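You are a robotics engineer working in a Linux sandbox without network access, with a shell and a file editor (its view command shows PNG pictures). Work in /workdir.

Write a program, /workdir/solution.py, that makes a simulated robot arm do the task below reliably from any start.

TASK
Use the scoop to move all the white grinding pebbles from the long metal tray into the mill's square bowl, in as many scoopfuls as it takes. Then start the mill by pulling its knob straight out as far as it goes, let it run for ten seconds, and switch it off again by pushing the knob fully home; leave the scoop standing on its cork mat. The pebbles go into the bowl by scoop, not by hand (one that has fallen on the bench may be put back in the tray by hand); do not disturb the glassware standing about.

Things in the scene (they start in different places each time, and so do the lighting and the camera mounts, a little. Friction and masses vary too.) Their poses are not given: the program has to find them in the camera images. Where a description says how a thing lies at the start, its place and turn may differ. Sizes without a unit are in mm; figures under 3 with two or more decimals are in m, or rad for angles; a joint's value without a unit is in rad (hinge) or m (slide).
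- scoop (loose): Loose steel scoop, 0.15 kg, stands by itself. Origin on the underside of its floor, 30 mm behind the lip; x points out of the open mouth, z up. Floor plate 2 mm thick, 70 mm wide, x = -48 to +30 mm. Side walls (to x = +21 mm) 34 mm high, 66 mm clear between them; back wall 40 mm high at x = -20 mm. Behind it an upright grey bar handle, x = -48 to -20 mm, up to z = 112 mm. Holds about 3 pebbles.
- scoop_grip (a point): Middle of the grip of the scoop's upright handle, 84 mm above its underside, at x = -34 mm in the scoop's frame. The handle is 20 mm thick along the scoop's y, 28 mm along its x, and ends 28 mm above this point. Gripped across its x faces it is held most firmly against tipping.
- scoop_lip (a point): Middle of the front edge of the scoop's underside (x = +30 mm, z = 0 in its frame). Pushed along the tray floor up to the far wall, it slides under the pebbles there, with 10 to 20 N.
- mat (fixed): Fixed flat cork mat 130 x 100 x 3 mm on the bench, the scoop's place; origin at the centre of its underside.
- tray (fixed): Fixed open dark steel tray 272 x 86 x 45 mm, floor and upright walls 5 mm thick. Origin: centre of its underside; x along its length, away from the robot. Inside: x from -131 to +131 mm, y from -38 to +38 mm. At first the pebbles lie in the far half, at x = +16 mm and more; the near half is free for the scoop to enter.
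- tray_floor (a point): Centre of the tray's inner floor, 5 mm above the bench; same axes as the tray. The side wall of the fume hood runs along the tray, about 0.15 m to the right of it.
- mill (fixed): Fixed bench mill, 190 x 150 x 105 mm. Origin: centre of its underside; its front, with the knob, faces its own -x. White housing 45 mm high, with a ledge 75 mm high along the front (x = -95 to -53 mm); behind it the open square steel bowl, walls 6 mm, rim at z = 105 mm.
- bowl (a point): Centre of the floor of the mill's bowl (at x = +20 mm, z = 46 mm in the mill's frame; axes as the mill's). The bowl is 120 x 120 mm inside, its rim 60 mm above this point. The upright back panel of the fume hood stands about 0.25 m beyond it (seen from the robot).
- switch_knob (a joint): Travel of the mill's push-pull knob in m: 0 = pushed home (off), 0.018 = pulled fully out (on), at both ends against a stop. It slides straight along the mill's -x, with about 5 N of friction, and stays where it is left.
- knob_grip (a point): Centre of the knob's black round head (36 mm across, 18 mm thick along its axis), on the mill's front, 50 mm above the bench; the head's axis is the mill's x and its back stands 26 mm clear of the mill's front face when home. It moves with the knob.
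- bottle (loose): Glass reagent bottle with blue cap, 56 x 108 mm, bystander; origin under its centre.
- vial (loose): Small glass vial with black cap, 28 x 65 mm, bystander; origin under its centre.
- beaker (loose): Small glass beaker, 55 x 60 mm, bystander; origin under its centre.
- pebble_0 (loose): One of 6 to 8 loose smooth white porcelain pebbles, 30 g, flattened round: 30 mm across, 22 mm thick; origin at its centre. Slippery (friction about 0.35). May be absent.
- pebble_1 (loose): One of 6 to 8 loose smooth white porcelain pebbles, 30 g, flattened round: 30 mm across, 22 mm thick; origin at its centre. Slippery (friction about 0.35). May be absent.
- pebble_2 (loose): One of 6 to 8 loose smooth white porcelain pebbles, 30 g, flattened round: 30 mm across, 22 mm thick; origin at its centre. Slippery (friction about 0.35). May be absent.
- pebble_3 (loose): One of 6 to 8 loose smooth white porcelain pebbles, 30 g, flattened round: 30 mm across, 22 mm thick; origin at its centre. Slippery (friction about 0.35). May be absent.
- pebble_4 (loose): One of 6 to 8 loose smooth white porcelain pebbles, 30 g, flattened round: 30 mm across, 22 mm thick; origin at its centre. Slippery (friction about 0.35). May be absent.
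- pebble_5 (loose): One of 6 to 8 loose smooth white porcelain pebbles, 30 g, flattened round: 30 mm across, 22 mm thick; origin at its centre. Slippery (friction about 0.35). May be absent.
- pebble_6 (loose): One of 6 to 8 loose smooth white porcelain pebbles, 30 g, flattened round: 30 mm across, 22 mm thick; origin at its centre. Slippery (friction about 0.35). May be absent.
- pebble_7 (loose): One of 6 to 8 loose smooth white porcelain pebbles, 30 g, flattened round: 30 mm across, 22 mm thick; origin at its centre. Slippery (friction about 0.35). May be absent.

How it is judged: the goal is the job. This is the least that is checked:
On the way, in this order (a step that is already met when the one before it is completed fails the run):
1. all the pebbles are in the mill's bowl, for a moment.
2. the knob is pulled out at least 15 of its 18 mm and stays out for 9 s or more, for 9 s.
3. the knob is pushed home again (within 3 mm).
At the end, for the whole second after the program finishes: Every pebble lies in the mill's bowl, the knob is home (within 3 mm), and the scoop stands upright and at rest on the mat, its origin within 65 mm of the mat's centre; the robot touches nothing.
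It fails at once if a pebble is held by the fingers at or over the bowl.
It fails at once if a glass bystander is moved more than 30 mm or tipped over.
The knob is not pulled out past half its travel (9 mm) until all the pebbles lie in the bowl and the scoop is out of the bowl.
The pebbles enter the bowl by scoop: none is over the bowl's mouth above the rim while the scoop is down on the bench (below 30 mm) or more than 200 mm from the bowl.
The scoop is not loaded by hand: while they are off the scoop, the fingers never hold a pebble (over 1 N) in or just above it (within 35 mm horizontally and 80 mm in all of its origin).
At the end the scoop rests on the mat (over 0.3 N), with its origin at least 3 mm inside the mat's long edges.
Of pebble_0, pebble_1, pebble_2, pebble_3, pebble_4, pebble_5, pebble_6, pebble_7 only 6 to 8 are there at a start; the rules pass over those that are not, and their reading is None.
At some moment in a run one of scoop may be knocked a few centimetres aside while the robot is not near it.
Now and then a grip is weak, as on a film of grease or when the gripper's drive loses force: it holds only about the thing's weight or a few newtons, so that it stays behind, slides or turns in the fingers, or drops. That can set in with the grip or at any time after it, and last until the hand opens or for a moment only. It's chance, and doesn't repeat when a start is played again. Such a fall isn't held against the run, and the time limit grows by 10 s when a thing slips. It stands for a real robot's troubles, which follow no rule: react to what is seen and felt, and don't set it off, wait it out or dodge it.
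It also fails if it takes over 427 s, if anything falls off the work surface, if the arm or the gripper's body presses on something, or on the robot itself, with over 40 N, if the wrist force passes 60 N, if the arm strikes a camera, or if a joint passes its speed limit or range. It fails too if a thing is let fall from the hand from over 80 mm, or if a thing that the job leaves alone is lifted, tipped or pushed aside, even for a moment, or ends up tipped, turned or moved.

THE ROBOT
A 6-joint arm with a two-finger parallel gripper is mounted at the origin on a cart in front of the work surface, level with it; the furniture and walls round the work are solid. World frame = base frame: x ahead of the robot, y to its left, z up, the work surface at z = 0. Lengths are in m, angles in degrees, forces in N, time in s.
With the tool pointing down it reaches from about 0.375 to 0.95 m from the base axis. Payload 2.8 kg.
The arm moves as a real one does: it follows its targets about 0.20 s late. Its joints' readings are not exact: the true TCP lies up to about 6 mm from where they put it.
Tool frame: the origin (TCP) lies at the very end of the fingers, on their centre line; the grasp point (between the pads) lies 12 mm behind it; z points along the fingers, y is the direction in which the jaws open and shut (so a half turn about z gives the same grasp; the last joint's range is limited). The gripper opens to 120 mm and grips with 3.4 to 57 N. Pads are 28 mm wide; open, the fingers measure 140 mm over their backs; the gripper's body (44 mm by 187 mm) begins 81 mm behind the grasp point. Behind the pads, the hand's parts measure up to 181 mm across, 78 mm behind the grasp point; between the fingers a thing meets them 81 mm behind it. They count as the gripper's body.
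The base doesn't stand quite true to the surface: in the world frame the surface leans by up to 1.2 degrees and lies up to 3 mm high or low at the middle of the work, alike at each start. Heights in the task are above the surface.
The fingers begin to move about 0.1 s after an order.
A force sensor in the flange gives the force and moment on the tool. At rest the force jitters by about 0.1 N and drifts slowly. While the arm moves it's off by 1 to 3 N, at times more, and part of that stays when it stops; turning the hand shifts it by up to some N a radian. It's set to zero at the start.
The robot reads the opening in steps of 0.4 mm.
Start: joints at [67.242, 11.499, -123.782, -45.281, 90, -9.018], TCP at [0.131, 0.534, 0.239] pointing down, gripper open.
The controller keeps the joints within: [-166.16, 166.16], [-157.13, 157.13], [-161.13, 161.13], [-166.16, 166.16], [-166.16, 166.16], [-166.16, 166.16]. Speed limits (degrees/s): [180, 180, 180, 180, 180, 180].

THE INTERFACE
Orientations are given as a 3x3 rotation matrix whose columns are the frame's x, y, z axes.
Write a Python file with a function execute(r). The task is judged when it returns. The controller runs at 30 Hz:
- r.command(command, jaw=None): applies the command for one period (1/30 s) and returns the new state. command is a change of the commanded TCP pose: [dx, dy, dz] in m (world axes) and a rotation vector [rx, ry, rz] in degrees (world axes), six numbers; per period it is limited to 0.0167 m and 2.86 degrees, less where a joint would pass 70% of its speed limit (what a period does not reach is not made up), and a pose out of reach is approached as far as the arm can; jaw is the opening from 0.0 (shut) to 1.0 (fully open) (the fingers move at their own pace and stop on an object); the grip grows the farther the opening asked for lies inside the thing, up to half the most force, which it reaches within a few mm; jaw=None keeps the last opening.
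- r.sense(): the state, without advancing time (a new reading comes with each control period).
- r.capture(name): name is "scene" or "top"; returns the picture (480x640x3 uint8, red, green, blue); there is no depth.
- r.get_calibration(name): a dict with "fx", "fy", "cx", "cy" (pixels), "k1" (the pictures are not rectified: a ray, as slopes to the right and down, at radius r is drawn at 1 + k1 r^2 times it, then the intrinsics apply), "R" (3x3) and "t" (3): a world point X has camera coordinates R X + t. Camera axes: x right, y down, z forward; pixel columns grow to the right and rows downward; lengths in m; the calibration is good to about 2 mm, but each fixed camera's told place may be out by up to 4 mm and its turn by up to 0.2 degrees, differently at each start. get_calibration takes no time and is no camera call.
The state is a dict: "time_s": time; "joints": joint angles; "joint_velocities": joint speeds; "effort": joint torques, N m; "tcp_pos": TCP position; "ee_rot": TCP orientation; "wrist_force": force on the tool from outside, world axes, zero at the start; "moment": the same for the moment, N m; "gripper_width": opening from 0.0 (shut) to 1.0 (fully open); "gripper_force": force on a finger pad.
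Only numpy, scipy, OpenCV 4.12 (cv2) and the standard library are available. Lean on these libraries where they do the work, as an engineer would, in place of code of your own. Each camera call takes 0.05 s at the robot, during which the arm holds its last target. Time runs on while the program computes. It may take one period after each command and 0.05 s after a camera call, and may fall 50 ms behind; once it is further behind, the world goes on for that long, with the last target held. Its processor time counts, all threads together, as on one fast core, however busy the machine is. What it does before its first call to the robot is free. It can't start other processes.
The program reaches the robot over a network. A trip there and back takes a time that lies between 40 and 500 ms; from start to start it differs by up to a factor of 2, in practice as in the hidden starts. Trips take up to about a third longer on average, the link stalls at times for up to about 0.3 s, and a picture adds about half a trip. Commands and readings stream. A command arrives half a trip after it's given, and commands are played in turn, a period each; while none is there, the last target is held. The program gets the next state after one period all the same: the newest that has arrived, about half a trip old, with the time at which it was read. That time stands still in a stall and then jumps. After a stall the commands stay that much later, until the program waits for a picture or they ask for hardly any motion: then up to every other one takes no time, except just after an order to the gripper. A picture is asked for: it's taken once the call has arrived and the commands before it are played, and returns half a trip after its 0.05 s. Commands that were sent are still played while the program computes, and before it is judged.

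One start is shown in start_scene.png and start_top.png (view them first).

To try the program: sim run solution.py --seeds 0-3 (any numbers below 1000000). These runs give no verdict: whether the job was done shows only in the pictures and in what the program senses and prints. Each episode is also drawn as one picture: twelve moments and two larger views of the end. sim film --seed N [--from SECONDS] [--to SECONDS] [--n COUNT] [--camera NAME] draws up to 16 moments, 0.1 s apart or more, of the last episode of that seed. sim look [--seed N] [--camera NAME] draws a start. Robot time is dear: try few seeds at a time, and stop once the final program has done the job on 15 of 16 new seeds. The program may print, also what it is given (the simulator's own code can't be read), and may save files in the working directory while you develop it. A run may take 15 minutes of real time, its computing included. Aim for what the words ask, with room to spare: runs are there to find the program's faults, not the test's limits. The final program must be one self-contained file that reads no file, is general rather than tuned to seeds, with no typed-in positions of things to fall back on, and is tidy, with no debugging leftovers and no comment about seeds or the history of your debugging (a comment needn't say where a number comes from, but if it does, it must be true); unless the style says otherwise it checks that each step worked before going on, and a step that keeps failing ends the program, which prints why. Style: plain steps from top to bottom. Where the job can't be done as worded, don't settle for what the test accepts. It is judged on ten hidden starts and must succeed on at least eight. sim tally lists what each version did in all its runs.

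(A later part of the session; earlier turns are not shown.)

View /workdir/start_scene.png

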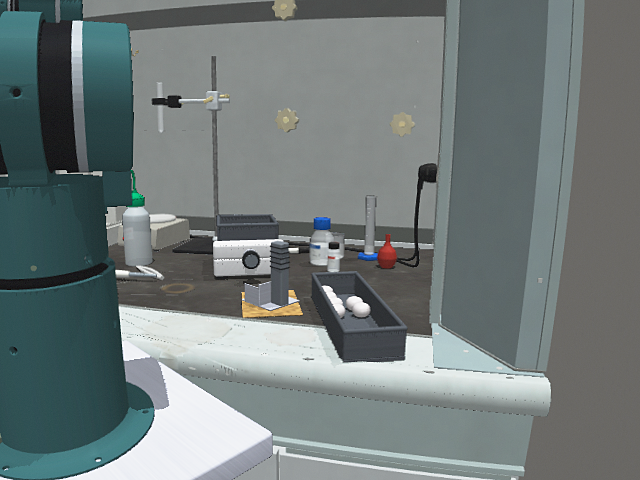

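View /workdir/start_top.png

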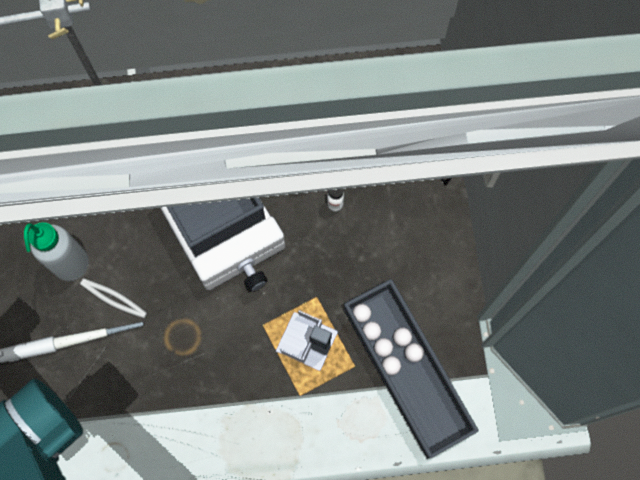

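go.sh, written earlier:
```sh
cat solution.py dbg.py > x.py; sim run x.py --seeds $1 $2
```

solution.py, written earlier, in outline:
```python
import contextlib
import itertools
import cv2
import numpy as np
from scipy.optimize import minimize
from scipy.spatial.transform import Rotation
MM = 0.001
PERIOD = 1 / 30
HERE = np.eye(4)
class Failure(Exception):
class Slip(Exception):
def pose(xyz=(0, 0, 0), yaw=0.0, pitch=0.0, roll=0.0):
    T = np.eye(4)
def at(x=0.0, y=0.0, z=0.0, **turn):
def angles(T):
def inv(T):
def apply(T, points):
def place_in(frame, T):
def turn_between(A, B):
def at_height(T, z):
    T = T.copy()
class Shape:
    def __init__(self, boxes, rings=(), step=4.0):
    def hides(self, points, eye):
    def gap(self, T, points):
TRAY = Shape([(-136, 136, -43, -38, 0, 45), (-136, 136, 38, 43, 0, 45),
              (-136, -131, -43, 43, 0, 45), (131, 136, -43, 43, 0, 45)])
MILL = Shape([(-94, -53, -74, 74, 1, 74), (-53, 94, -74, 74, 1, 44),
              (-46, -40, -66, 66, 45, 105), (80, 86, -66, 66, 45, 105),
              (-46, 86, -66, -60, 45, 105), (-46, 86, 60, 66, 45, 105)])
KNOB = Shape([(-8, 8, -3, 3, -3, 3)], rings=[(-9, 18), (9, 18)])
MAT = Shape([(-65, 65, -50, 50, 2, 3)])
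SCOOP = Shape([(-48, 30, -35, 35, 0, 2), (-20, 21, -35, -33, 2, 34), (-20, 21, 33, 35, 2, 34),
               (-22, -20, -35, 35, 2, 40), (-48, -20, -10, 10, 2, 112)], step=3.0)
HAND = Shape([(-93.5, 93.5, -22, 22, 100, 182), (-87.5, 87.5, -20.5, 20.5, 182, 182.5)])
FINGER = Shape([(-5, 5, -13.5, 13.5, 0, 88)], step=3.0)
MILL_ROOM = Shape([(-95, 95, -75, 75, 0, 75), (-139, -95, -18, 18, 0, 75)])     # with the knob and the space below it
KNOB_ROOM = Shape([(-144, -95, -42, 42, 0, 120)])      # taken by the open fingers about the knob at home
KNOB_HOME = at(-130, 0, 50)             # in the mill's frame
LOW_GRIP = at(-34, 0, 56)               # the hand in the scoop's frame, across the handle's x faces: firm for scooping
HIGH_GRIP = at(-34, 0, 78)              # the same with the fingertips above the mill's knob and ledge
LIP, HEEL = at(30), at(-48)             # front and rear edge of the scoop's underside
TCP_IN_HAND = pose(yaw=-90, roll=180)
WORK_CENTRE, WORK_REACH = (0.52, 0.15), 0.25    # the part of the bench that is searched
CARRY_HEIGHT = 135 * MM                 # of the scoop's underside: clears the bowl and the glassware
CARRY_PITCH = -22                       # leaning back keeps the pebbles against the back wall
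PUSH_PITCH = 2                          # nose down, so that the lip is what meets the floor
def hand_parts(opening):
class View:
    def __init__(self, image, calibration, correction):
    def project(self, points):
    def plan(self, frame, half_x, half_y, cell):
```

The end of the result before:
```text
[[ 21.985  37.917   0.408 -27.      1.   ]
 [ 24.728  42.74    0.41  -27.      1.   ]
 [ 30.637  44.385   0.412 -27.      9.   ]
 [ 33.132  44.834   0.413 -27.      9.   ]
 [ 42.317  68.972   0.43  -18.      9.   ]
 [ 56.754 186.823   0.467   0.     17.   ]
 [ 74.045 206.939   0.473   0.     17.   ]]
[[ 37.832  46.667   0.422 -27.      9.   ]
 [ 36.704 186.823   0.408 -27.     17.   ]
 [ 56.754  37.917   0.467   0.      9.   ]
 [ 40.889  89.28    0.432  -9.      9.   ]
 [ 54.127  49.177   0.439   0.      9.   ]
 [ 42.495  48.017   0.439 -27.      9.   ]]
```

```bash
cd /workdir; sh go.sh 103; sh go.sh 106-109
```

```bash
cd /workdir; sed -n '98,125p;/^class Arm/,$p' solution.py
```

```text
seed 103: ran (204.35 s, 6.97 s of it while the program computed)
  peaks (forces smoothed over 0.04 s; joint_speed as a share of its limit): {'wrist_N': 25.57, 'joint_speed': 0.38}
  printed:
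    log cfdca8
      0.0 s  7 pebbles seen in the tray   [F 0]
     67.3 s  4 pebbles seen in the tray   [F 11]
    111.8 s  0 pebbles seen in the tray   [F 24]
    129.1 s  no pebble is left   [F 16]
    129.1 s  moving the scoop to its place on the mat   [F 0]
    182.4 s  the mill is on   [F 24]
    201.1 s  the mill is off   [F 25]
    201.1 s  done   [F 0]
seed 103 drawn, picture: /workdir/pics/film_69_103.png
1 run
seed 106: ran (253.16 s, 7.31 s of it while the program computed)
  peaks (forces smoothed over 0.04 s; joint_speed as a share of its limit): {'wrist_N': 23.31, 'joint_speed': 0.39}
  printed:
    log dbafc5
      0.0 s  8 pebbles seen in the tray   [F 0]
     69.2 s  6 pebbles seen in the tray   [F 20]
    114.0 s  2 pebbles seen in the tray   [F 12]
    159.9 s  0 pebbles seen in the tray   [F 18]
    177.7 s  no pebble is left   [F 22]
    177.7 s  moving the scoop to its place on the mat   [F 0]
    230.8 s  the mill is on   [F 24]
    249.5 s  the mill is off   [F 18]
    249.5 s  done   [F 0]
seed 107: stopped at 427.01 s: out of time (427.01 s, 8.46 s of it while the program computed)
  peaks (forces smoothed over 0.04 s; joint_speed as a share of its limit): {'wrist_N': 28.37, 'joint_speed': 0.36}
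  printed:
    log 1f25d3
      0.0 s  8 pebbles seen in the tray   [F 0]
     66.3 s  7 pebbles seen in the tray   [F 26]
    111.8 s  6 pebbles seen in the tray   [F 21]
    156.1 s  5 pebbles seen in the tray   [F 28]
    200.7 s  5 pebbles seen in the tray   [F 29]
    243.5 s  5 pebbles seen in the tray   [F 27]
    286.6 s  5 pebbles seen in the tray   [F 27]
    329.5 s  3 pebbles seen in the tray   [F 27]
    375.7 s  0 pebbles seen in the tray   [F 20]
    394.1 s  no pebble is left   [F 20]
    394.1 s  moving the scoop to its place on the mat   [F 0]
seed 108: ran (209.82 s, 6.82 s of it while the program computed)
  peaks (forces smoothed over 0.04 s; joint_speed as a share of its limit): {'wrist_N': 32.68, 'joint_speed': 0.39}
  printed:
    log ec20e4
      0.0 s  8 pebbles seen in the tray   [F 0]
     69.5 s  4 pebbles seen in the tray   [F 14]
    114.9 s  0 pebbles seen in the tray   [F 17]
    133.0 s  no pebble is left   [F 21]
    133.0 s  moving the scoop to its place on the mat   [F 0]
    187.0 s  the mill is on   [F 34]
    205.8 s  the mill is off   [F 19]
    205.8 s  done   [F 0]
seed 109: ran (176.57 s, 6.34 s of it while the program computed)
  peaks (forces smoothed over 0.04 s; joint_speed as a share of its limit): {'wrist_N': 35.54, 'joint_speed': 0.38}
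  printed:
    log e59d13
      0.0 s  8 pebbles seen in the tray   [F 0]
     68.8 s  4 pebbles seen in the tray   [F 16]
    114.1 s  0 pebbles seen in the tray   [F 16]
    132.2 s  no pebble is left   [F 16]
    154.3 s  the mill is on   [F 36]
    173.1 s  the mill is off   [F 22]
    173.1 s  done   [F 0]
seed 106 drawn, picture: /workdir/pics/film_73_106.png
seed 107 drawn, picture: /workdir/pics/film_73_107.png
seed 108 drawn, picture: /workdir/pics/film_73_108.png
seed 109 drawn, picture: /workdir/pics/film_73_109.png
4 run
```

```text
        """The least distance between the boxes, placed at T, and the points."""
        points = apply(inv(T), points)[:, None]
        return np.linalg.norm(points - points.clip(self.boxes[..., 0], self.boxes[..., 1]), axis=2).min(initial=1)


TRAY = Shape([(-136, 136, -43, -38, 0, 45), (-136, 136, 38, 43, 0, 45),
              (-136, -131, -43, 43, 0, 45), (131, 136, -43, 43, 0, 45)])
MILL = Shape([(-94, -53, -74, 74, 1, 74), (-53, 94, -74, 74, 1, 44),
              (-46, -40, -66, 66, 45, 105), (80, 86, -66, 66, 45, 105),
              (-46, 86, -66, -60, 45, 105), (-46, 86, 60, 66, 45, 105)])
KNOB = Shape([(-8, 8, -3, 3, -3, 3)], rings=[(-9, 18), (9, 18)])
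MAT = Shape([(-65, 65, -50, 50, 2, 3)])
SCOOP = Shape([(-48, 30, -35, 35, 0, 2), (-20, 21, -35, -33, 2, 34), (-20, 21, 33, 35, 2, 34),
               (-22, -20, -35, 35, 2, 40), (-48, -20, -10, 10, 2, 112)], step=3.0)
HAND = Shape([(-93.5, 93.5, -22, 22, 100, 182), (-87.5, 87.5, -20.5, 20.5, 182, 182.5)])
FINGER = Shape([(-5, 5, -13.5, 13.5, 0, 88)], step=3.0)
MILL_ROOM = Shape([(-95, 95, -75, 75, 0, 75), (-139, -95, -18, 18, 0, 75)])     # with the knob and the space below it
KNOB_ROOM = Shape([(-144, -95, -42, 42, 0, 120)])      # taken by the open fingers about the knob at home

KNOB_HOME = at(-130, 0, 50)             # in the mill's frame
LOW_GRIP = at(-34, 0, 56)               # the hand in the scoop's frame, across the handle's x faces: firm for scooping
HIGH_GRIP = at(-34, 0, 78)              # the same with the fingertips above the mill's knob and ledge
LIP, HEEL = at(30), at(-48)             # front and rear edge of the scoop's underside
TCP_IN_HAND = pose(yaw=-90, roll=180)
WORK_CENTRE, WORK_REACH = (0.52, 0.15), 0.25    # the part of the bench that is searched
CARRY_HEIGHT = 135 * MM                 # of the scoop's underside: clears the bowl and the glassware
CARRY_PITCH = -22                       # leaning back keeps the pebbles against the back wall
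PUSH_PITCH = 2                          # nose down, so that the lip is what meets the floor
class Arm:
    """Streams hand poses to the controller, and watches the wrist force and the grip meanwhile."""

    def __init__(self, robot):
        self.robot = robot
        self.state = robot.sense()
        self.offset = np.eye(4)         # from the arm's own readings to the cameras' world
        self.target = self.pose
        self.jaw = 120 * MM
        self.watch_grip = False         # whether to raise Slip when the fingers lose the scoop's handle
        self.last_held = 0.0            # when they last had it
        self.zero = np.zeros(3)         # the wrist force when last at rest in free air

    @property
    def pose(self):
        T = np.eye(4)
        T[:3, :3], T[:3, 3] = self.state["ee_rot"], self.state["tcp_pos"]
        return self.offset @ T @ inv(TCP_IN_HAND)

    @property
    def opening(self):
        return self.state["gripper_width"] * 120 * MM

    def grips(self, width):
        return abs(self.opening - width) < 4 * MM and self.state["gripper_force"] > 20

    def step(self, T):
        turn = Rotation.from_matrix(T[:3, :3] @ self.target[:3, :3].T).as_rotvec(degrees=True)
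        self.state = self.robot.command([*(T[:3, 3] - self.target[:3, 3]), *turn], self.jaw / (120 * MM))
        self.target = T
        if not self.watch_grip or self.grips(28 * MM):
            self.last_held = self.state["time_s"]
        elif self.state["time_s"] > self.last_held + 0.15:
            raise Slip(f"the fingers are {self.opening / MM:.0f} mm apart with {self.state['gripper_force']:.0f} N")

    def wait(self, seconds):
        """Hold the target; returns the mean wrist force meanwhile."""
        forces = []
        for _ in range(max(1, round(seconds / PERIOD))):
            self.step(self.target)
            forces.append(self.state["wrist_force"])
        return np.mean(forces, 0)

    def settle(self):
        """Wait in free air until the readings show the arm at rest, and take the wrist force as zero."""
        self.wait(0.6)
        for _ in range(10):
            before, then = self.pose, self.state["time_s"]
            self.zero = self.wait(0.2)
            if self.state["time_s"] > then + 0.1 and np.linalg.norm(place_in(before, self.pose)) < 0.3:
                return

    def set_jaw(self, opening):
        self.jaw = opening
        self.wait(1.4)

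    def move(self, goal, tool=HERE, speed=0.2, spin=45, limit=None, along=None):
        """Take tool (a pose in the hand) straight to goal; returns whether it was stopped on the way.

        It is stopped where the wrist force (or its part along a given direction) passes limit."""
        start = self.target @ tool
        shift, first, turn = goal[:3, 3] - start[:3, 3], angles(start), angles(goal) - angles(start)
        cruise = max(np.linalg.norm(shift) / speed, np.abs(turn).max() / spin, 0.1)
        ramp = np.hanning(5 if speed < 0.03 else 19)
        progress = np.cumsum(np.convolve(np.ones(round(cruise / PERIOD)), ramp))
        progress = np.r_[progress / progress[-1], np.ones(24 if limit else 0)]     # readings come late
        felt = [0.0]
        for s in progress:
            self.step(pose(start[:3, 3] + s * shift, *(first + s * turn)) @ inv(tool))
            force = self.state["wrist_force"] - self.zero
            felt.append(np.linalg.norm(force) if along is None else force @ along)
            if limit and min(felt[-2:]) > limit:
                self.move(self.pose, speed=0.025)
                return True
        return False

    def go(self, goal, tool=HERE, **pace):
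        """Move through free air and come to rest there, making up for any lasting error of the controller."""
        for _ in range(3):
            start, zero = self.target, self.zero
            self.move(goal, tool, **pace)
            self.settle()
            if np.linalg.norm(place_in(self.target, self.pose)) < 1.5:
                return
            if np.linalg.norm(self.zero - zero) > 18:
                self.watch_grip = False
                self.move(start, speed=0.05)
                raise Failure("something is in the arm's way")
            self.target = self.pose
        if np.linalg.norm(place_in(goal, self.pose @ tool)) > 5:
            raise Failure("the arm does not reach a pose that it needs")


# ---------------------------------------------------------------- the job

class Job:
    def __init__(self, robot):
        self.robot = robot
        self.arm = Arm(robot)
        self.parked = self.arm.pose
        self.corrections = {"top": HERE, "scene": HERE}
        self.first_view = None          # from above, before anything is touched
        self.scene_eye = None           # the scene camera's place
        self.tray = self.mill = self.mat = self.scoop = None
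        self.place = None               # where on the mat the scoop is to stand
        self.held = None                # the scoop's pose in the hand
        self.loaded = False             # whether there may be pebbles on the scoop

    def say(self, text):
        print(f"{self.arm.state['time_s']:5.1f} s  {text}")

    def park(self):
        """Take the empty hand up and out of the cameras' way."""
        self.arm.move(at_height(self.arm.target, self.parked[2, 3]), speed=0.15)
        self.arm.go(self.parked, speed=0.3, spin=70)

    # ------------------------------------------------------------ seeing

    def look(self, camera):
        return View(self.robot.capture(camera), self.robot.get_calibration(camera), self.corrections[camera])

    def obstacles(self):
        """What may stand between a camera and the scoop."""
        hand = [(shape, self.arm.pose @ T) for shape, T in hand_parts(self.arm.opening)]
        return [(TRAY, self.tray), (MILL, self.mill), *hand]

    def survey(self):
        """Find the things from above and align the scene camera on them."""
        top, scene = self.look("top"), self.look("scene")

        def locate(name, parts, level, yaws, least):
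            T, score = find(top, parts, WORK_CENTRE, WORK_REACH, 0, level, yaws)
            if score < least:
                raise Failure(f"the {name} cannot be found")
            return T

        self.tray = locate("tray", [(TRAY, HERE)], 45 * MM, np.arange(-10, 110, 2), 0.25)
        self.mill = locate("mill", [(MILL, HERE), (KNOB, KNOB_HOME)], 80 * MM, np.arange(-10, 110, 3), 0.15)
        self.mat = locate("mat", [(MAT, HERE)], 3 * MM, np.arange(-40, 140, 3), 0.45)
        self.find_scoop(top, self.mat)
        things = [(TRAY, self.tray), (MILL, self.mill), (MAT, self.mat), (SCOOP, self.scoop)]
        seen, _ = fit([scene], [(shape, inv(self.tray) @ T) for shape, T in things], self.tray, y=12, z=8)
        self.corrections["scene"] = seen @ inv(self.tray)
        self.first_view, self.scene_eye, self.place = top, scene.eye, self.choose_place()

    def find_scoop(self, top, near):
        """Find the scoop standing near a given pose, or else farther off."""
        for reach in (0.09, 0.2):
            T, score = find(top, [(SCOOP, HERE)], near[:2, 3], reach, 3 * MM, 3 * MM, np.arange(0, 360, 5))
            if score > 0.27:
                self.scoop = T
                return
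        raise Failure("the scoop cannot be found standing")

    def hover(self, goal):
        """Bring the open hand to goal's place and measure there how far it is from where the joints put it.

        Returns whether the scoop still stands where it was last seen."""
        arm = self.arm
        arm.jaw = 120 * MM
        ahead = goal[:2, 3] - self.scene_eye[:2]
        broadside = np.degrees(np.arctan2(ahead[1], ahead[0])) + 90     # to the scene camera
        arm.go(pose(goal[:3, 3], broadside), speed=0.25, spin=70)
        views = [self.look("top"), self.look("scene")]
        seen, score = fit(views, hand_parts(arm.opening), arm.pose, x=12, y=12, z=10)
        if score < 0.2:
            raise Failure("the hand cannot be seen where it should be")
        shift = pose(seen[:3, 3] - arm.pose[:3, 3])
        arm.offset, arm.target = shift @ arm.offset, shift @ arm.target
        seen, score = fit(views, [(SCOOP, HERE)], self.scoop, self.obstacles(), x=20, y=20, yaw=0)
        return score > 0.1 and np.linalg.norm(place_in(self.scoop, seen)) < 6 and turn_between(self.scoop, seen) < 7

    def check_hold(self, pixels=5):
        """See that the scoop has not slid or rolled in the low grip; returns its pose in the hand."""
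        view, parts, hand = self.look("scene"), [(SCOOP, inv(LOW_GRIP))], self.arm.pose
        expected = hand @ self.held @ LOW_GRIP
        near = fit([view], parts, expected, self.obstacles(), y=4, z=2)
        far = fit([view], parts, expected @ at(z=-16), self.obstacles(), y=8, z=30, roll=12)
        seen, score = far if far[1] > 1.4 * near[1] else near
        if score < 0.15:
            raise Slip("the scoop is not seen in the fingers")
        held = inv(hand) @ seen @ inv(LOW_GRIP)
        should, does = (view.project(apply(hand @ T, SCOOP.points)) for T in (inv(LOW_GRIP), held))
        if np.linalg.norm(does - should, axis=1).max() > pixels:
            self.held = held
            raise Slip("the scoop has shifted in the fingers")
        return held

    def pebbles_in_tray(self, top):
        return find_pebbles(top, self.tray @ at(z=16), 124 * MM, 31 * MM, 0.5)

    def tray_is_bare(self, top):
        """Whether the whole floor shows dark: no pebble on it and no part of the hood in the way."""
        grey = top.plan(self.tray @ at(z=16), 130 * MM, 32 * MM, 2 * MM)[0].min(2)
        return np.count_nonzero(grey > min(12, 1.35 * np.median(grey))) < 10

    def pebble_on_scoop(self, top):
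        """Lit patches of the scoop's floor can look round too, but steel is bluer than porcelain."""
        porcelain = warmth(self.first_view, self.pebbles_in_tray(self.first_view))
        discs = find_pebbles(top, self.scoop @ at(12, 0, 13), 20 * MM, 24 * MM, 0.55)
        return any(warmth(top, [p]) > porcelain - 0.2 for p in discs)

    def discs_on_bench(self, top, least):
        """Pale discs outside the tray and the mill: fallen pebbles, but also the vial's shoulder."""
        centres = find_pebbles(top, pose((*WORK_CENTRE, 11 * MM)), WORK_REACH, WORK_REACH + 0.08, least)
        return [p for p in centres if MILL_ROOM.gap(self.mill, [p]) > 8 * MM
                and (np.abs(apply(inv(self.tray), p)[:2]) > (140 * MM, 47 * MM)).any()]

    def fallen_pebbles(self, top):
        old = self.discs_on_bench(self.first_view, 0.55)
        return [p for p in self.discs_on_bench(top, 0.7)
                if SCOOP.gap(self.scoop, [p]) > 12 * MM and all(np.linalg.norm(p - q) > 8 * MM for q in old)]

    def knob_out(self, top):
        """How many mm the knob has moved out since the first picture."""
        knob = self.mill @ KNOB_HOME @ at(z=8)
        head = self.first_view.plan(knob @ at(6), 16 * MM, 16 * MM, MM / 2)[0]
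        strip = top.plan(knob @ at(-3), 28 * MM, 16 * MM, MM / 2)[0]
        return 21 - np.argmax(cv2.matchTemplate(strip, head, cv2.TM_CCOEFF_NORMED)) / 2

    # ------------------------------------------------------------ handling the scoop

    def grip_scoop(self, grip):
        """Try to grip the standing scoop; if that fails, park and find it again."""
        arm = self.arm
        if self.hover(self.scoop @ at(-34, 0, 136)):
            arm.jaw = 64 * MM
            arm.move(self.scoop @ at(-34, 0, 136), spin=70)
            arm.go(self.scoop @ at(-34, 0, 120))
            if not (arm.move(self.scoop @ at(-34, 0, 108), speed=0.006, limit=6)
                    or arm.move(self.scoop @ grip, speed=0.04, limit=12)):
                arm.set_jaw(0)
                if arm.grips(28 * MM):
                    self.held, arm.watch_grip = inv(grip), True
                    return True
                arm.set_jaw(64 * MM)
        self.say("the scoop has moved or is not gripped well")
        self.park()
        self.find_scoop(self.look("top"), self.scoop)
        return False

    def take_scoop(self):
        """Get the scoop into the low grip and lift it, first moving it from the mill if it stands too near."""
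        for _ in range(4):
            fingers = [apply(self.scoop @ LOW_GRIP @ T, FINGER.points) for _, T in hand_parts(64 * MM)[1:]]
            if MILL_ROOM.gap(self.mill, np.vstack([apply(self.scoop, SCOOP.points), *fingers])) < 6 * MM:
                self.slide_scoop_to_place()
            elif self.grip_scoop(LOW_GRIP):
                self.lift_scoop()
                return
        raise Failure("the scoop cannot be gripped")

    def lift_scoop(self):
        """Raise the scoop to carrying height, leaning it back first if it is loaded."""
        arm, tool = self.arm, self.held @ HEEL
        heel = arm.target @ tool
        if self.loaded:
            heel = pose(heel[:3, 3], angles(heel)[0]) @ at(-10, 0, 3, pitch=CARRY_PITCH)
            arm.move(heel, tool, spin=12)
        arm.go(at_height(heel, heel[2, 3] + 35 * MM), tool, speed=0.05)
< truncated lines 289-290 >
...ed=0.12)

    def travel(self, goal):
        """Take the scoop at carrying height to above goal."""
        arm, tool = self.arm, self.held @ HEEL
        heel = arm.target @ tool
        if heel[2, 3] < CARRY_HEIGHT - 5 * MM:
            arm.move(at_height(heel, CARRY_HEIGHT), tool, speed=0.12)
        arm.move(at_height(goal @ HEEL, CARRY_HEIGHT), tool, speed=0.15 if self.loaded else 0.25)

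    def set_down(self, place):
        """Lower the scoop on to place until it is felt to stand, and let go."""
        arm = self.arm
        arm.watch_grip = False
        if (arm.target @ self.held @ HEEL)[2, 3] > 55 * MM:
            arm.move(at_height(place, 28 * MM), self.held, speed=0.1)
        arm.settle()
        if not arm.move(at_height(place, 10 * MM), self.held, speed=0.008, spin=15, limit=6):
            arm.move(at_height(place, -4 * MM), self.held, speed=0.005, limit=4)
        self.let_go()

    def let_go(self):
        """Open the hand, park, and see where the scoop stands."""
        last, self.held = self.arm.pose @ self.held, None
        self.arm.set_jaw(64 * MM)
        self.park()
        self.find_scoop(self.look("top"), last)

    def choose_place(self):
        """Crosswise and wholly on the mat, as near its middle as leaves the fingers room at the knob."""
        def merit(shift):
            points = apply(self.mat @ at(shift[0], shift[1] + 9, 3, yaw=90), SCOOP.points)
            return min(KNOB_ROOM.gap(self.mill, points) / MM, 40) - 0.1 * np.hypot(*shift)

        x, y = max(itertools.product(range(-27, 28, 9), (-8, 0, 8)), key=merit)
        return self.mat @ at(x, y + 9, 3, yaw=90)

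    def slide_scoop_to_place(self):
        """Bring a scoop that was knocked aside back just above the bench: it may be partly under the knob."""
        self.say("moving the scoop to its place on the mat")
        if not self.grip_scoop(HIGH_GRIP):
            return
        arm, place = self.arm, at_height(self.place, 10 * MM)
        arm.watch_grip = False          # it cannot fall far, and where it ends up is looked at
        arm.go(at_height(self.scoop, 10 * MM), self.held, speed=0.02)
        if arm.move(pose(place[:3, 3], angles(self.scoop)[0]), self.held, speed=0.015, limit=8):
            self.set_down(arm.target @ self.held)
        else:
            arm.move(place, self.held, spin=30)
            self.set_down(place)

    def keep_scoop_on_mat(self):
        """With the arm parked, see that the scoop stands in its place, and put it back if it does not."""
        self.find_scoop(self.look("top"), self.scoop)
        for _ in range(5):
            if np.linalg.norm(place_in(self.place, self.scoop)) < 10:
                return
            self.slide_scoop_to_place()
        raise Failure("the scoop does not stay on its mat")

    def recover(self, slip):
        """Get a slipping scoop standing and out of the hand, so that it can be gripped afresh."""
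        self.say(f"slip: {slip}")
        self.arm.watch_grip = False
        self.arm.settle()
        if self.arm.opening < 15 * MM:
            self.let_go()
            return
        with contextlib.suppress(Slip):
            self.check_hold()           # notes where a shifted scoop now hangs
        scoop = self.arm.pose @ self.held
        if (scoop @ HEEL)[2, 3] < 52 * MM:
            self.set_down(pose(scoop[:3, 3], angles(scoop)[0]))
        else:
            self.travel(self.place @ at(pitch=CARRY_PITCH / 2))
            self.set_down(self.place)

    # ------------------------------------------------------------ moving the pebbles

    def lip_at(self, x, y, z):
        """The lip's pose for pushing, at a place in the tray in mm."""
        return self.tray @ at(x, y, z, pitch=PUSH_PITCH)

    def enter_tray(self, x):
        """Lower the scoop between the tray's walls until its lip, at x, meets the floor; returns its y and z."""
        arm = self.arm
        self.travel(self.lip_at(x, 0, 0) @ inv(LIP))
        for y in (0, 2.5, -2.5, 5, -5):
            arm.go(self.lip_at(x, y, 58), self.held @ LIP, speed=0.12)
            self.held = self.check_hold()
            lip = self.held @ LIP
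            arm.go(self.lip_at(x, y, 51), lip)
            if not arm.move(self.lip_at(x, y, 39), lip, speed=0.005, limit=5):
                break
            self.say("the scoop met the tray's rim")
        else:
            raise Failure("the scoop does not go into the tray")
        if arm.move(self.lip_at(x, y, 11), lip, speed=0.025, limit=10):
            raise Slip("the scoop is stopped above the tray's floor")
        if not arm.move(self.lip_at(x, y, -3), lip, speed=0.004, limit=4):
            raise Slip("the scoop gives way against the tray's floor")
        z = place_in(self.tray, arm.target @ lip)[2] + 0.5
        arm.move(self.lip_at(x, y, z + 4), lip, speed=0.025)    # takes the load off the lip
        arm.move(self.lip_at(x + 6, y, z), lip, speed=0.012)
        arm.wait(0.3)
        return y, z

    def sweep(self, pebbles):
        """Push the scoop under the pebbles, leaving room at the far wall for those that it cannot hold.

        Returns whether the lip came near enough to that wall to be under the last of them."""
        start = apply(inv(self.tray), pebbles)[:, 0].min(initial=85 * MM) / MM - 22
        if start < -50:
            raise Failure("a pebble lies too near the tray's near wall to get the scoop behind it")
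        rows_left = np.ceil(max(len(pebbles) - 4, 0) / 2)
        end = 132 - 30 * rows_left
        if len(pebbles) in (3, 4):      # two rows are a little longer than the scoop is deep
            end -= 6
        y, z = self.enter_tray(start)
        self.loaded = True
        arm, lip = self.arm, self.held @ LIP
        arm.move(self.lip_at(max(end - 25, start + 6), y, z), lip, speed=0.012, limit=12)
        arm.move(self.lip_at(end, y, z), lip, speed=0.006, limit=18)
        reached = place_in(self.tray, arm.pose @ lip)[0]
        arm.move(self.lip_at(reached - 3, y, z), lip)
        return reached > 118

    def pour(self):
        """Carry the load over the bowl and tip it in from just inside the rim."""
        arm, lip = self.arm, self.held @ LIP
        bowl = self.mill @ at(20, yaw=-12)      # the turn keeps the wrist from the retort stand behind the mill
        self.travel(bowl @ at(-55, pitch=CARRY_PITCH) @ inv(HEEL))
        arm.settle()
        self.check_hold(pixels=9)       # the bowl leaves more room than the tray
        arm.watch_grip = False          # from here on, breaking off would spill the load
        arm.move(bowl @ at(22, 0, 124), lip, spin=25)
        arm.move(bowl @ at(0, 0, 96, pitch=35), lip, spin=22)
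        for x in (-6, 0, -6):
            arm.move(bowl @ at(x, 0, 98, pitch=35), lip)
        arm.wait(0.5)
        arm.move(bowl @ at(10, 0, 136, pitch=PUSH_PITCH), lip, spin=35)
        self.loaded, arm.watch_grip = False, True
        arm.settle()
        self.check_hold(pixels=9)

    def empty_tray(self):
        """Scoop and pour until the tray is empty, then stand the scoop on its mat.

        Where the hood's sash hides the tray's far end, one more sweep follows the last pebble seen."""
        swept_blind = False
        for _ in range(10):
            try:
                if self.loaded:         # set down after a slip, with its load
                    self.take_scoop()
                    self.pour()
                top = self.look("top")
                pebbles = self.pebbles_in_tray(top)
                self.say(f"{len(pebbles)} pebbles seen in the tray")
                empty = len(pebbles) == 0 and (swept_blind or self.tray_is_bare(top))
                if self.held is None:
                    if empty and np.linalg.norm(place_in(self.place, self.scoop)) < 70:
                        return
                    self.take_scoop()
                if empty:
                    self.travel(self.place)
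                    self.set_down(self.place)
                    return
                swept_blind = self.sweep(pebbles) and len(pebbles) == 0
                self.lift_scoop()
                self.pour()
            except Slip as slip:
                self.recover(slip)
        raise Failure("the tray does not get empty")

    def things_on_bench(self):
        """Points on all that a low hand could meet. Bottles are known by their caps and stood in for by posts."""
        def caps(colour, height):
            plan, places = self.first_view.plan(pose((*WORK_CENTRE, height)), 0.45, 0.45, 8 * MM)
            return places[plan[..., colour] > np.delete(plan, colour, 2).max(2) + 2]

        posts = [(caps(2, 0.1), 0.11), (caps(1, 0.16), 0.2), (self.discs_on_bench(self.first_view, 0.65), 0.07)]
        points = [(x + dx, y + dy, z) for feet, height in posts for x, y, _ in feet for z in np.linspace(0, height, 5)
                  for dx, dy in itertools.product((-0.014, 0.014), repeat=2)]
        things = [(TRAY, self.tray), (MILL, self.mill), (KNOB, self.mill @ KNOB_HOME), (SCOOP, self.scoop)]
        return np.vstack([np.reshape(points, (-1, 3)), *(apply(T, shape.points) for shape, T in things)])

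    def pebble_grip(self, top, pebbles):
        """The hand's pose for gripping one of the pebbles on the bench, chosen to keep clearest of all else."""
        plan, places = top.plan(pose((*WORK_CENTRE, 10 * MM)), 0.35, 0.35, 4 * MM)
        pale = places[plan.min(2) > 10.5]
        clutter = pale[np.linalg.norm(pale[:, None] - pebbles, axis=2).min(1) > 20 * MM]
        around = np.vstack([self.things_on_bench(), clutter])

        def room(hand):
            others = [p for p in pebbles if np.linalg.norm(p[:2] - hand[:2, 3]) > MM]
            near = around[np.linalg.norm(around[:, :2] - hand[:2, 3], axis=1) < 0.12]
            parts = [(shape, hand @ at(z=z) @ T) for shape, T in hand_parts(44 * MM) for z in (-10, 20)]
            return min([shape.gap(T, near) for shape, T in parts]
                       + [shape.gap(T, [p]) - 14 * MM for shape, T in parts for p in others])

        hands = [pose((*p[:2], 5 * MM), yaw) for p in pebbles if np.hypot(*p[:2]) > 0.37 for yaw in range(20, 200, 10)]
        hand = max(hands, key=room, default=None)
        if hand is None or room(hand) < MM:
            raise Failure("a fallen pebble lies where the fingers cannot get at it")
        return hand

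    def return_to_tray(self, hand, x):
        """Try to grip a fallen pebble at the given pose and put it back into the tray at x mm."""
        arm = self.arm
        above = at_height(hand, self.parked[2, 3])
        arm.jaw = 44 * MM
        arm.move(above, speed=0.25, spin=70)
        arm.go(at_height(hand, 27 * MM), speed=0.12)
        if not arm.move(hand, speed=0.004, limit=5):
            arm.set_jaw(0)
            if arm.grips(27 * MM) or arm.grips(30 * MM):
                arm.move(above)
                arm.move(at_height(self.tray @ at(x), above[2, 3]), speed=0.25)
                arm.go(self.tray @ at(x, 0, 20), speed=0.12)
                arm.move(self.tray @ at(x, 0, 12), speed=0.004, limit=5)
            arm.set_jaw(40 * MM)
        self.park()

    def fill_mill(self):
        """Empty the tray into the bowl, until no pebble is seen in the tray, on the scoop or on the bench."""
        for _ in range(3):
            self.empty_tray()
            top = self.look("top")
            for x in (95, 55, 15):
                fallen = self.fallen_pebbles(top)
                if fallen:
                    self.say(f"{len(fallen)} pebbles seen on the bench")
                    self.return_to_tray(self.pebble_grip(top, fallen), x)
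                    top = self.look("top")
            self.find_scoop(top, self.scoop)
            self.loaded = self.pebble_on_scoop(top)
            if not (self.loaded or len(self.pebbles_in_tray(top)) or self.fallen_pebbles(top)):
                self.say("no pebble is left")
                return
        raise Failure("pebbles keep being left outside the bowl")

    # ------------------------------------------------------------ the knob

    def knob_grip(self, out, above=0):
        """The hand's pose for gripping the knob from above when that is out mm from home."""
        return self.mill @ KNOB_HOME @ at(-out, 0, above - 12, yaw=90)

    def reach_knob(self, out):
        """Put the open fingers either side of the knob, once the scoop is seen to be out of their way."""
        arm = self.arm
        for _ in range(3):
            self.keep_scoop_on_mat()
            if self.hover(self.knob_grip(out, 110)):
                break
            self.park()
        else:
            raise Failure("the scoop does not stay on its mat")
        arm.jaw = 58 * MM
        arm.go(self.knob_grip(out, 110))
        arm.go(self.knob_grip(out, 40), speed=0.1)
        if arm.move(self.knob_grip(out), speed=0.02, limit=8):
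            raise Failure("something is in the fingers' way at the knob")

    def slide_knob(self, sign, free):
        """Pull (sign 1) or push (-1) the knob to its stop, known to be at least free mm away, and let go.

        The stop is told by a force well above the knob's friction, which a slipping grip cannot give."""
        arm, guard = self.arm, {"limit": 10, "along": sign * self.mill[:3, 0]}
        for _ in range(4):
            arm.set_jaw(0)
            start = arm.target
            stopped = arm.grips(36 * MM) and (
                arm.move(start @ at(y=sign * free), speed=0.008, **guard)
                or arm.move(start @ at(y=sign * 26), speed=0.003, **guard))
            arm.set_jaw(58 * MM)
            if stopped:
                return
            self.say("the fingers slipped on the knob")
            arm.go(self.knob_grip(9))   # the pads cover the knob anywhere in its travel
            free = 0
        raise Failure("the knob does not reach its stop")

    def start_mill(self):
        self.reach_knob(0)
        self.slide_knob(1, 17)
        self.say("the mill is on")

    def let_mill_run(self):
        """Wait out the ten seconds, of which letting go of the knob and gripping it again take about four."""
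        until = self.arm.state["time_s"] + 10 - 4
        self.arm.go(self.knob_grip(18))
        while self.arm.state["time_s"] < until:
            self.arm.wait(0.1)

    def stop_mill(self):
        self.slide_knob(-1, 17)
        for _ in range(3):
            self.park()
            self.keep_scoop_on_mat()    # a scoop knocked aside can hide the knob
            out = self.knob_out(self.look("top"))
            if out < 2.5:
                self.say("the mill is off")
                return
            self.reach_knob(out / 2)
            self.slide_knob(-1, 0)
        raise Failure("the knob does not go home")


def execute(r):
    job = Job(r)
    try:
        job.survey()
        job.fill_mill()
        job.start_mill()
        job.let_mill_run()
        job.stop_mill()
        job.keep_scoop_on_mat()
        job.say("done")
    except Failure as failure:
        job.say(f"stopped: {failure}")
```

```bash
cd /workdir; cat > t13.py <<'E'
import pickle,sys
from solution import *
np.set_printoptions(precision=1,suppress=True,linewidth=170)
S,P=pickle.load(open(f'd/r{sys.argv[1]}.pkl','rb'))
class R:
    def sense(s): return P[0][3]
    def capture(s,n): return [p for p in P if p[0]==n][0][1]
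    def get_calibration(s,n): return [p for p in P if p[0]==n][0][2]
j=Job(R());j.survey();j.arm.state=P[4][3]
seen,sc=fit([View(*P[3][1:3],HERE),View(*P[4][1:3],j.corrections['scene'])],hand_parts(.12),j.arm.pose,x=12,y=12,z=10)
j.arm.offset=pose(seen[:3,3]-j.arm.pose[:3,3])
o=[(View(p[1],p[2],HERE).plan(j.tray@at(50,0,16),.1,.05,.0005)[0]**2).astype(np.uint8)[::-1,::-1] for p in P if p[0]=='top' and (p[3]['tcp_pos'][1]>.28)]
cv2.imwrite('a.png',np.hstack(o[:9])[...,::-1])
for t0,t1 in zip(map(float,sys.argv[2::2]),map(float,sys.argv[3::2])):
  for c,jw,s in S[::9]:
    if t0<s['time_s']<t1:
        j.arm.state=s;L=inv(j.tray)@j.arm.pose@inv(LOW_GRIP)@LIP
        print(round(s['time_s'],1),L[:3,3]*1000,angles(L)[1].round(1),s['wrist_force']@j.tray[:3,:3],round(s['gripper_width']*120,1))
  print()
E
python3 t13.py 1f25d3 33 48 166 181
```

View /workdir/a.png

```text
33.3 [-3.5  0.3 37.8] 2.0 [0.3 2.2 0.1] 28.0
33.6 [-3.5  0.1 35. ] 2.0 [ 0.8  1.9 -0. ] 28.0
33.9 [-3.5  0.2 27.6] 2.0 [-0.5  2.2 -0.5] 28.0
34.2 [-3.5  0.4 20.7] 2.0 [ 0.5  1.9 -0.4] 28.0
34.5 [-3.7  1.3 12.5] 2.0 [ 1.1  2.4 -0.7] 28.0
34.8 [-3.8  1.7  9.5] 2.0 [0.8 2.2 0. ] 28.0
35.1 [-3.6  0.9  9.6] 2.0 [ 0.6  1.8 -0.4] 28.0
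35.4 [-3.5  0.3  9.8] 2.0 [ 0.9  2.4 -0.9] 28.0
35.6 [-3.5  0.3  9.3] 2.0 [ 0.3  2.5 -0.5] 28.0
35.9 [-3.5  0.3  8.2] 2.0 [ 0.2  2.5 -0.4] 28.0
36.3 [-3.5  0.3  6.9] 2.0 [ 0.2  1.8 -0.6] 28.0
36.6 [-3.5  0.3  5.7] 2.0 [ 0.3  1.6 -0.3] 28.0
36.9 [-3.3 -0.3  4.9] 2.0 [0.  2.7 1.7] 28.0
37.2 [-2.9 -1.4  4.7] 1.9 [-1.2  4.6 10.4] 28.0
37.5 [-2.8 -1.6  4.2] 1.8 [-3.1  8.6 18.1] 28.0
37.8 [-2.7 -1.6  4.3] 1.8 [-1.4  6.2 11.5] 28.0
38.1 [-3.2 -0.7  8.2] 2.0 [ 0.6  2.  -1. ] 28.0
38.4 [-2.9 -0.5  8.4] 2.0 [-0.   2.4 -1.3] 28.0
38.7 [0.9 0.3 7.1] 2.0 [-0.1  2.3 -1.7] 28.0
39.0 [2.3 0.8 5.1] 2.0 [-0.1  1.6 -1. ] 28.0
39.3 [3.4 0.3 5.3] 2.0 [ 0.6  2.1 -1.2] 28.0
39.6 [ 7.1 -0.9  6.1] 2.0 [ 0.6  3.2 -0.9] 28.0
39.9 [10.3  0.1  5.2] 2.0 [ 0.4  1.9 -0.7] 28.0
40.1 [13.4  0.6  4.7] 2.0 [-0.3  2.5 -1.2] 28.0
40.5 [17.3  0.6  4.5] 2.1 [-0.8  2.   0.8] 28.0
40.8 [20.7  0.6  4.5] 2.1 [-1.2  1.7 -0.2] 28.0
41.1 [24.2  0.7  4.9] 2.1 [-0.7  2.1 -1.4] 28.0
41.4 [28.3  0.4  5.2] 2.0 [-0.4  1.7 -2.2] 28.0
41.7 [31.7  0.4  5.2] 2.1 [-1.3  2.  -1.3] 28.0
42.0 [35.6  0.4  5.3] 2.0 [-0.4  2.6 -2.2] 28.0
42.3 [39.3  0.3  5.3] 2.0 [-0.8  2.4 -1.8] 28.0
42.6 [42.6  0.8  5. ] 2.0 [-1.2  3.6 -1.4] 28.0
42.9 [45.7  1.3  4.7] 2.1 [-2.2  5.2 -1.4] 28.0
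43.1 [46.3  1.1  4.8] 2.1 [-3.2  6.1 -0.6] 28.0
43.5 [46.3  1.1  4.8] 2.1 [-3.2  6.2 -0.6] 28.0
43.8 [46.4  1.1  4.8] 2.1 [-3.5  6.4 -0.7] 28.0
44.0 [47.4  1.6  4.5] 2.1 [-4.3  6.8 -0.6] 28.0
44.4 [48.9  1.9  4.4] 2.2 [-5.2  9.2  3.3] 28.0
44.7 [50.3  2.3  4.3] 2.2 [-7.7 11.5  6.7] 28.0
45.0 [51.4  2.5  4.2] 2.3 [-9.7 13.1 10.1] 28.0
45.3 [52.   2.3  4.2] 2.5 [-13.   13.8  12. ] 28.0
45.6 [52.7  2.   4.2] 2.6 [-15.3  14.8  13.4] 28.0
45.9 [52.8  2.   4.2] 2.7 [-13.9  14.5  12.7] 28.0
46.2 [52.7  2.1  4.2] 2.7 [-13.2  13.7  11.4] 28.0
46.5 [52.5  2.   4.3] 2.4 [-8.  12.9  7.3] 28.0
46.8 [52.3  1.9  4.4] 2.2 [-6.3 12.1  5.6] 28.0
47.1 [51.4  2.   5.7] 1.4 [-4.7  9.  -2. ] 28.0
47.4 [53.5 -2.4 14.8] -2.2 [ 0.9  6.  -1.8] 28.0
47.6 [47.8 -2.1 17. ] -4.9 [ 0.8  2.6 -1. ] 28.0
48.0 [44.3 -0.4 21.8] -9.0 [ 0.9  2.6 -1.5] 28.0

166.3 [48.6 -0.1 41.3] 2.0 [ 0.1  1.8 -0.1] 28.0
166.6 [48.7 -0.2 40. ] 2.0 [ 0.2  1.7 -0.3] 28.0
166.9 [48.7 -0.3 38.6] 2.0 [-0.5  2.1 -1.4] 28.0
167.2 [49.  -0.2 38.3] 2.0 [-0.2  1.6 -0.7] 28.0
167.5 [49.1 -0.1 38.3] 2.0 [-0.5  1.8 -0.7] 28.0
167.8 [49.1 -0.2 38.1] 2.0 [-0.4  1.8 -0.4] 28.0
168.1 [49.1 -0.3 32.6] 2.0 [ 0.   1.7 -0.9] 28.0
168.4 [49.2 -0.3 25.1] 2.0 [-0.   2.  -0.5] 28.0
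168.7 [49.   0.  17.8] 2.0 [ 0.1  1.6 -0.5] 28.0
169.0 [48.7  0.9 11.1] 2.0 [ 0.8  1.4 -0.6] 28.0
169.3 [48.8  0.7 10.1] 2.0 [ 0.4  1.4 -0.6] 28.0
169.6 [48.8  0.8 10. ] 2.0 [ 0.7  1.7 -0.5] 28.0
169.9 [48.8  0.8  9.9] 2.0 [ 0.9  1.4 -0.1] 28.0
170.2 [49.1 -0.1  9.3] 2.0 [ 0.5  1.4 -0. ] 28.0
170.5 [49.1 -0.1  8.1] 2.0 [1.  3.  0.6] 28.0
170.8 [49.1 -0.2  6.9] 2.0 [ 0.8  2.  -0.3] 28.0
171.1 [49.1 -0.1  5.7] 2.0 [ 0.6  2.  -0.7] 28.0
171.4 [49.1 -0.2  4.6] 2.0 [ 0.3  2.2 -0.7] 28.0
171.7 [49.6 -1.1  4.2] 1.9 [-0.3  3.4  5.2] 28.0
172.0 [50.1 -2.1  4. ] 1.8 [-1.4  4.6 11. ] 28.0
172.3 [50.1 -2.2  3.9] 1.8 [-3.4  7.8 15.3] 28.0
172.6 [49.3 -0.6  4.5] 2.0 [ 0.2  1.8 -1. ] 28.0
172.8 [49.4 -1.1  7.7] 2.0 [ 0.4  2.2 -0.6] 28.0
173.2 [52.6 -1.4  8.2] 1.9 [ 0.4  1.3 -0.1] 28.0
173.5 [54.5  0.4  4.6] 2.1 [ 0.   1.5 -1.6] 28.0
173.8 [54.9  0.2  4.4] 2.0 [-0.2  2.1  0.2] 28.0
174.1 [58.4 -0.8  5.1] 2.0 [-0.2  1.8 -0.7] 28.0
174.4 [62.  -0.9  5.1] 2.0 [ 0.1  2.  -1.1] 28.0
174.7 [65.5 -0.3  4.8] 2.0 [-0.1  2.4 -0.6] 28.0
175.0 [69.  -0.2  4.7] 2.0 [-0.1  2.2 -0.8] 28.0
175.3 [72.6 -0.2  4.7] 2.0 [-0.1  2.2 -0.2] 28.0
175.6 [75.9 -0.3  4.7] 2.0 [-0.1  1.5 -0.4] 28.0
175.9 [77.  -0.2  4.8] 2.0 [ 0.   1.4 -0.9] 28.0
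176.2 [77.1 -0.2  4.8] 2.0 [-0.   2.  -0.8] 28.0
176.4 [77.1 -0.3  4.8] 2.0 [ 0.2  2.1 -1. ] 28.0
176.8 [77.9  0.1  4.3] 2.0 [ 0.3  2.3 -1.4] 28.0
177.0 [78.6  0.   4.4] 2.0 [-0.5  2.3 -1.4] 28.0
177.4 [80.6  0.   4.4] 2.0 [-0.2  1.2 -1.1] 28.0
177.7 [82.3 -0.1  4.5] 2.0 [-0.3  0.9 -1.5] 28.0
178.0 [83.9 -0.2  4.5] 2.0 [-0.9  2.3 -1.7] 28.0
178.3 [85.3 -0.5  4.4] 2.1 [-1.4  1.5 -1.2] 28.0
178.6 [86.8 -0.7  4.5] 2.2 [-3.1  0.6 -1.8] 28.0
178.9 [87.8 -0.9  4.4] 2.3 [-6.4  0.1 -1. ] 28.0
179.1 [88.3 -1.   4.1] 2.4 [-8.9  1.  -1.1] 28.0
179.5 [88.9 -1.4  4. ] 2.6 [-12.4   1.4   2.9] 28.0
179.8 [89.1 -1.6  3.9] 2.8 [-17.2   3.2   7.5] 28.0
180.1 [89.3 -2.   3.8] 3.1 [-21.4   5.9  12.6] 28.0
180.4 [89.8 -2.5  3.8] 3.3 [-23.2   6.2  15.4] 28.0
180.7 [89.7 -2.5  3.7] 3.3 [-19.3   7.   13.8] 28.0
181.0 [89.6 -2.5  3.7] 3.2 [-15.1   7.4  10.8] 28.0
```

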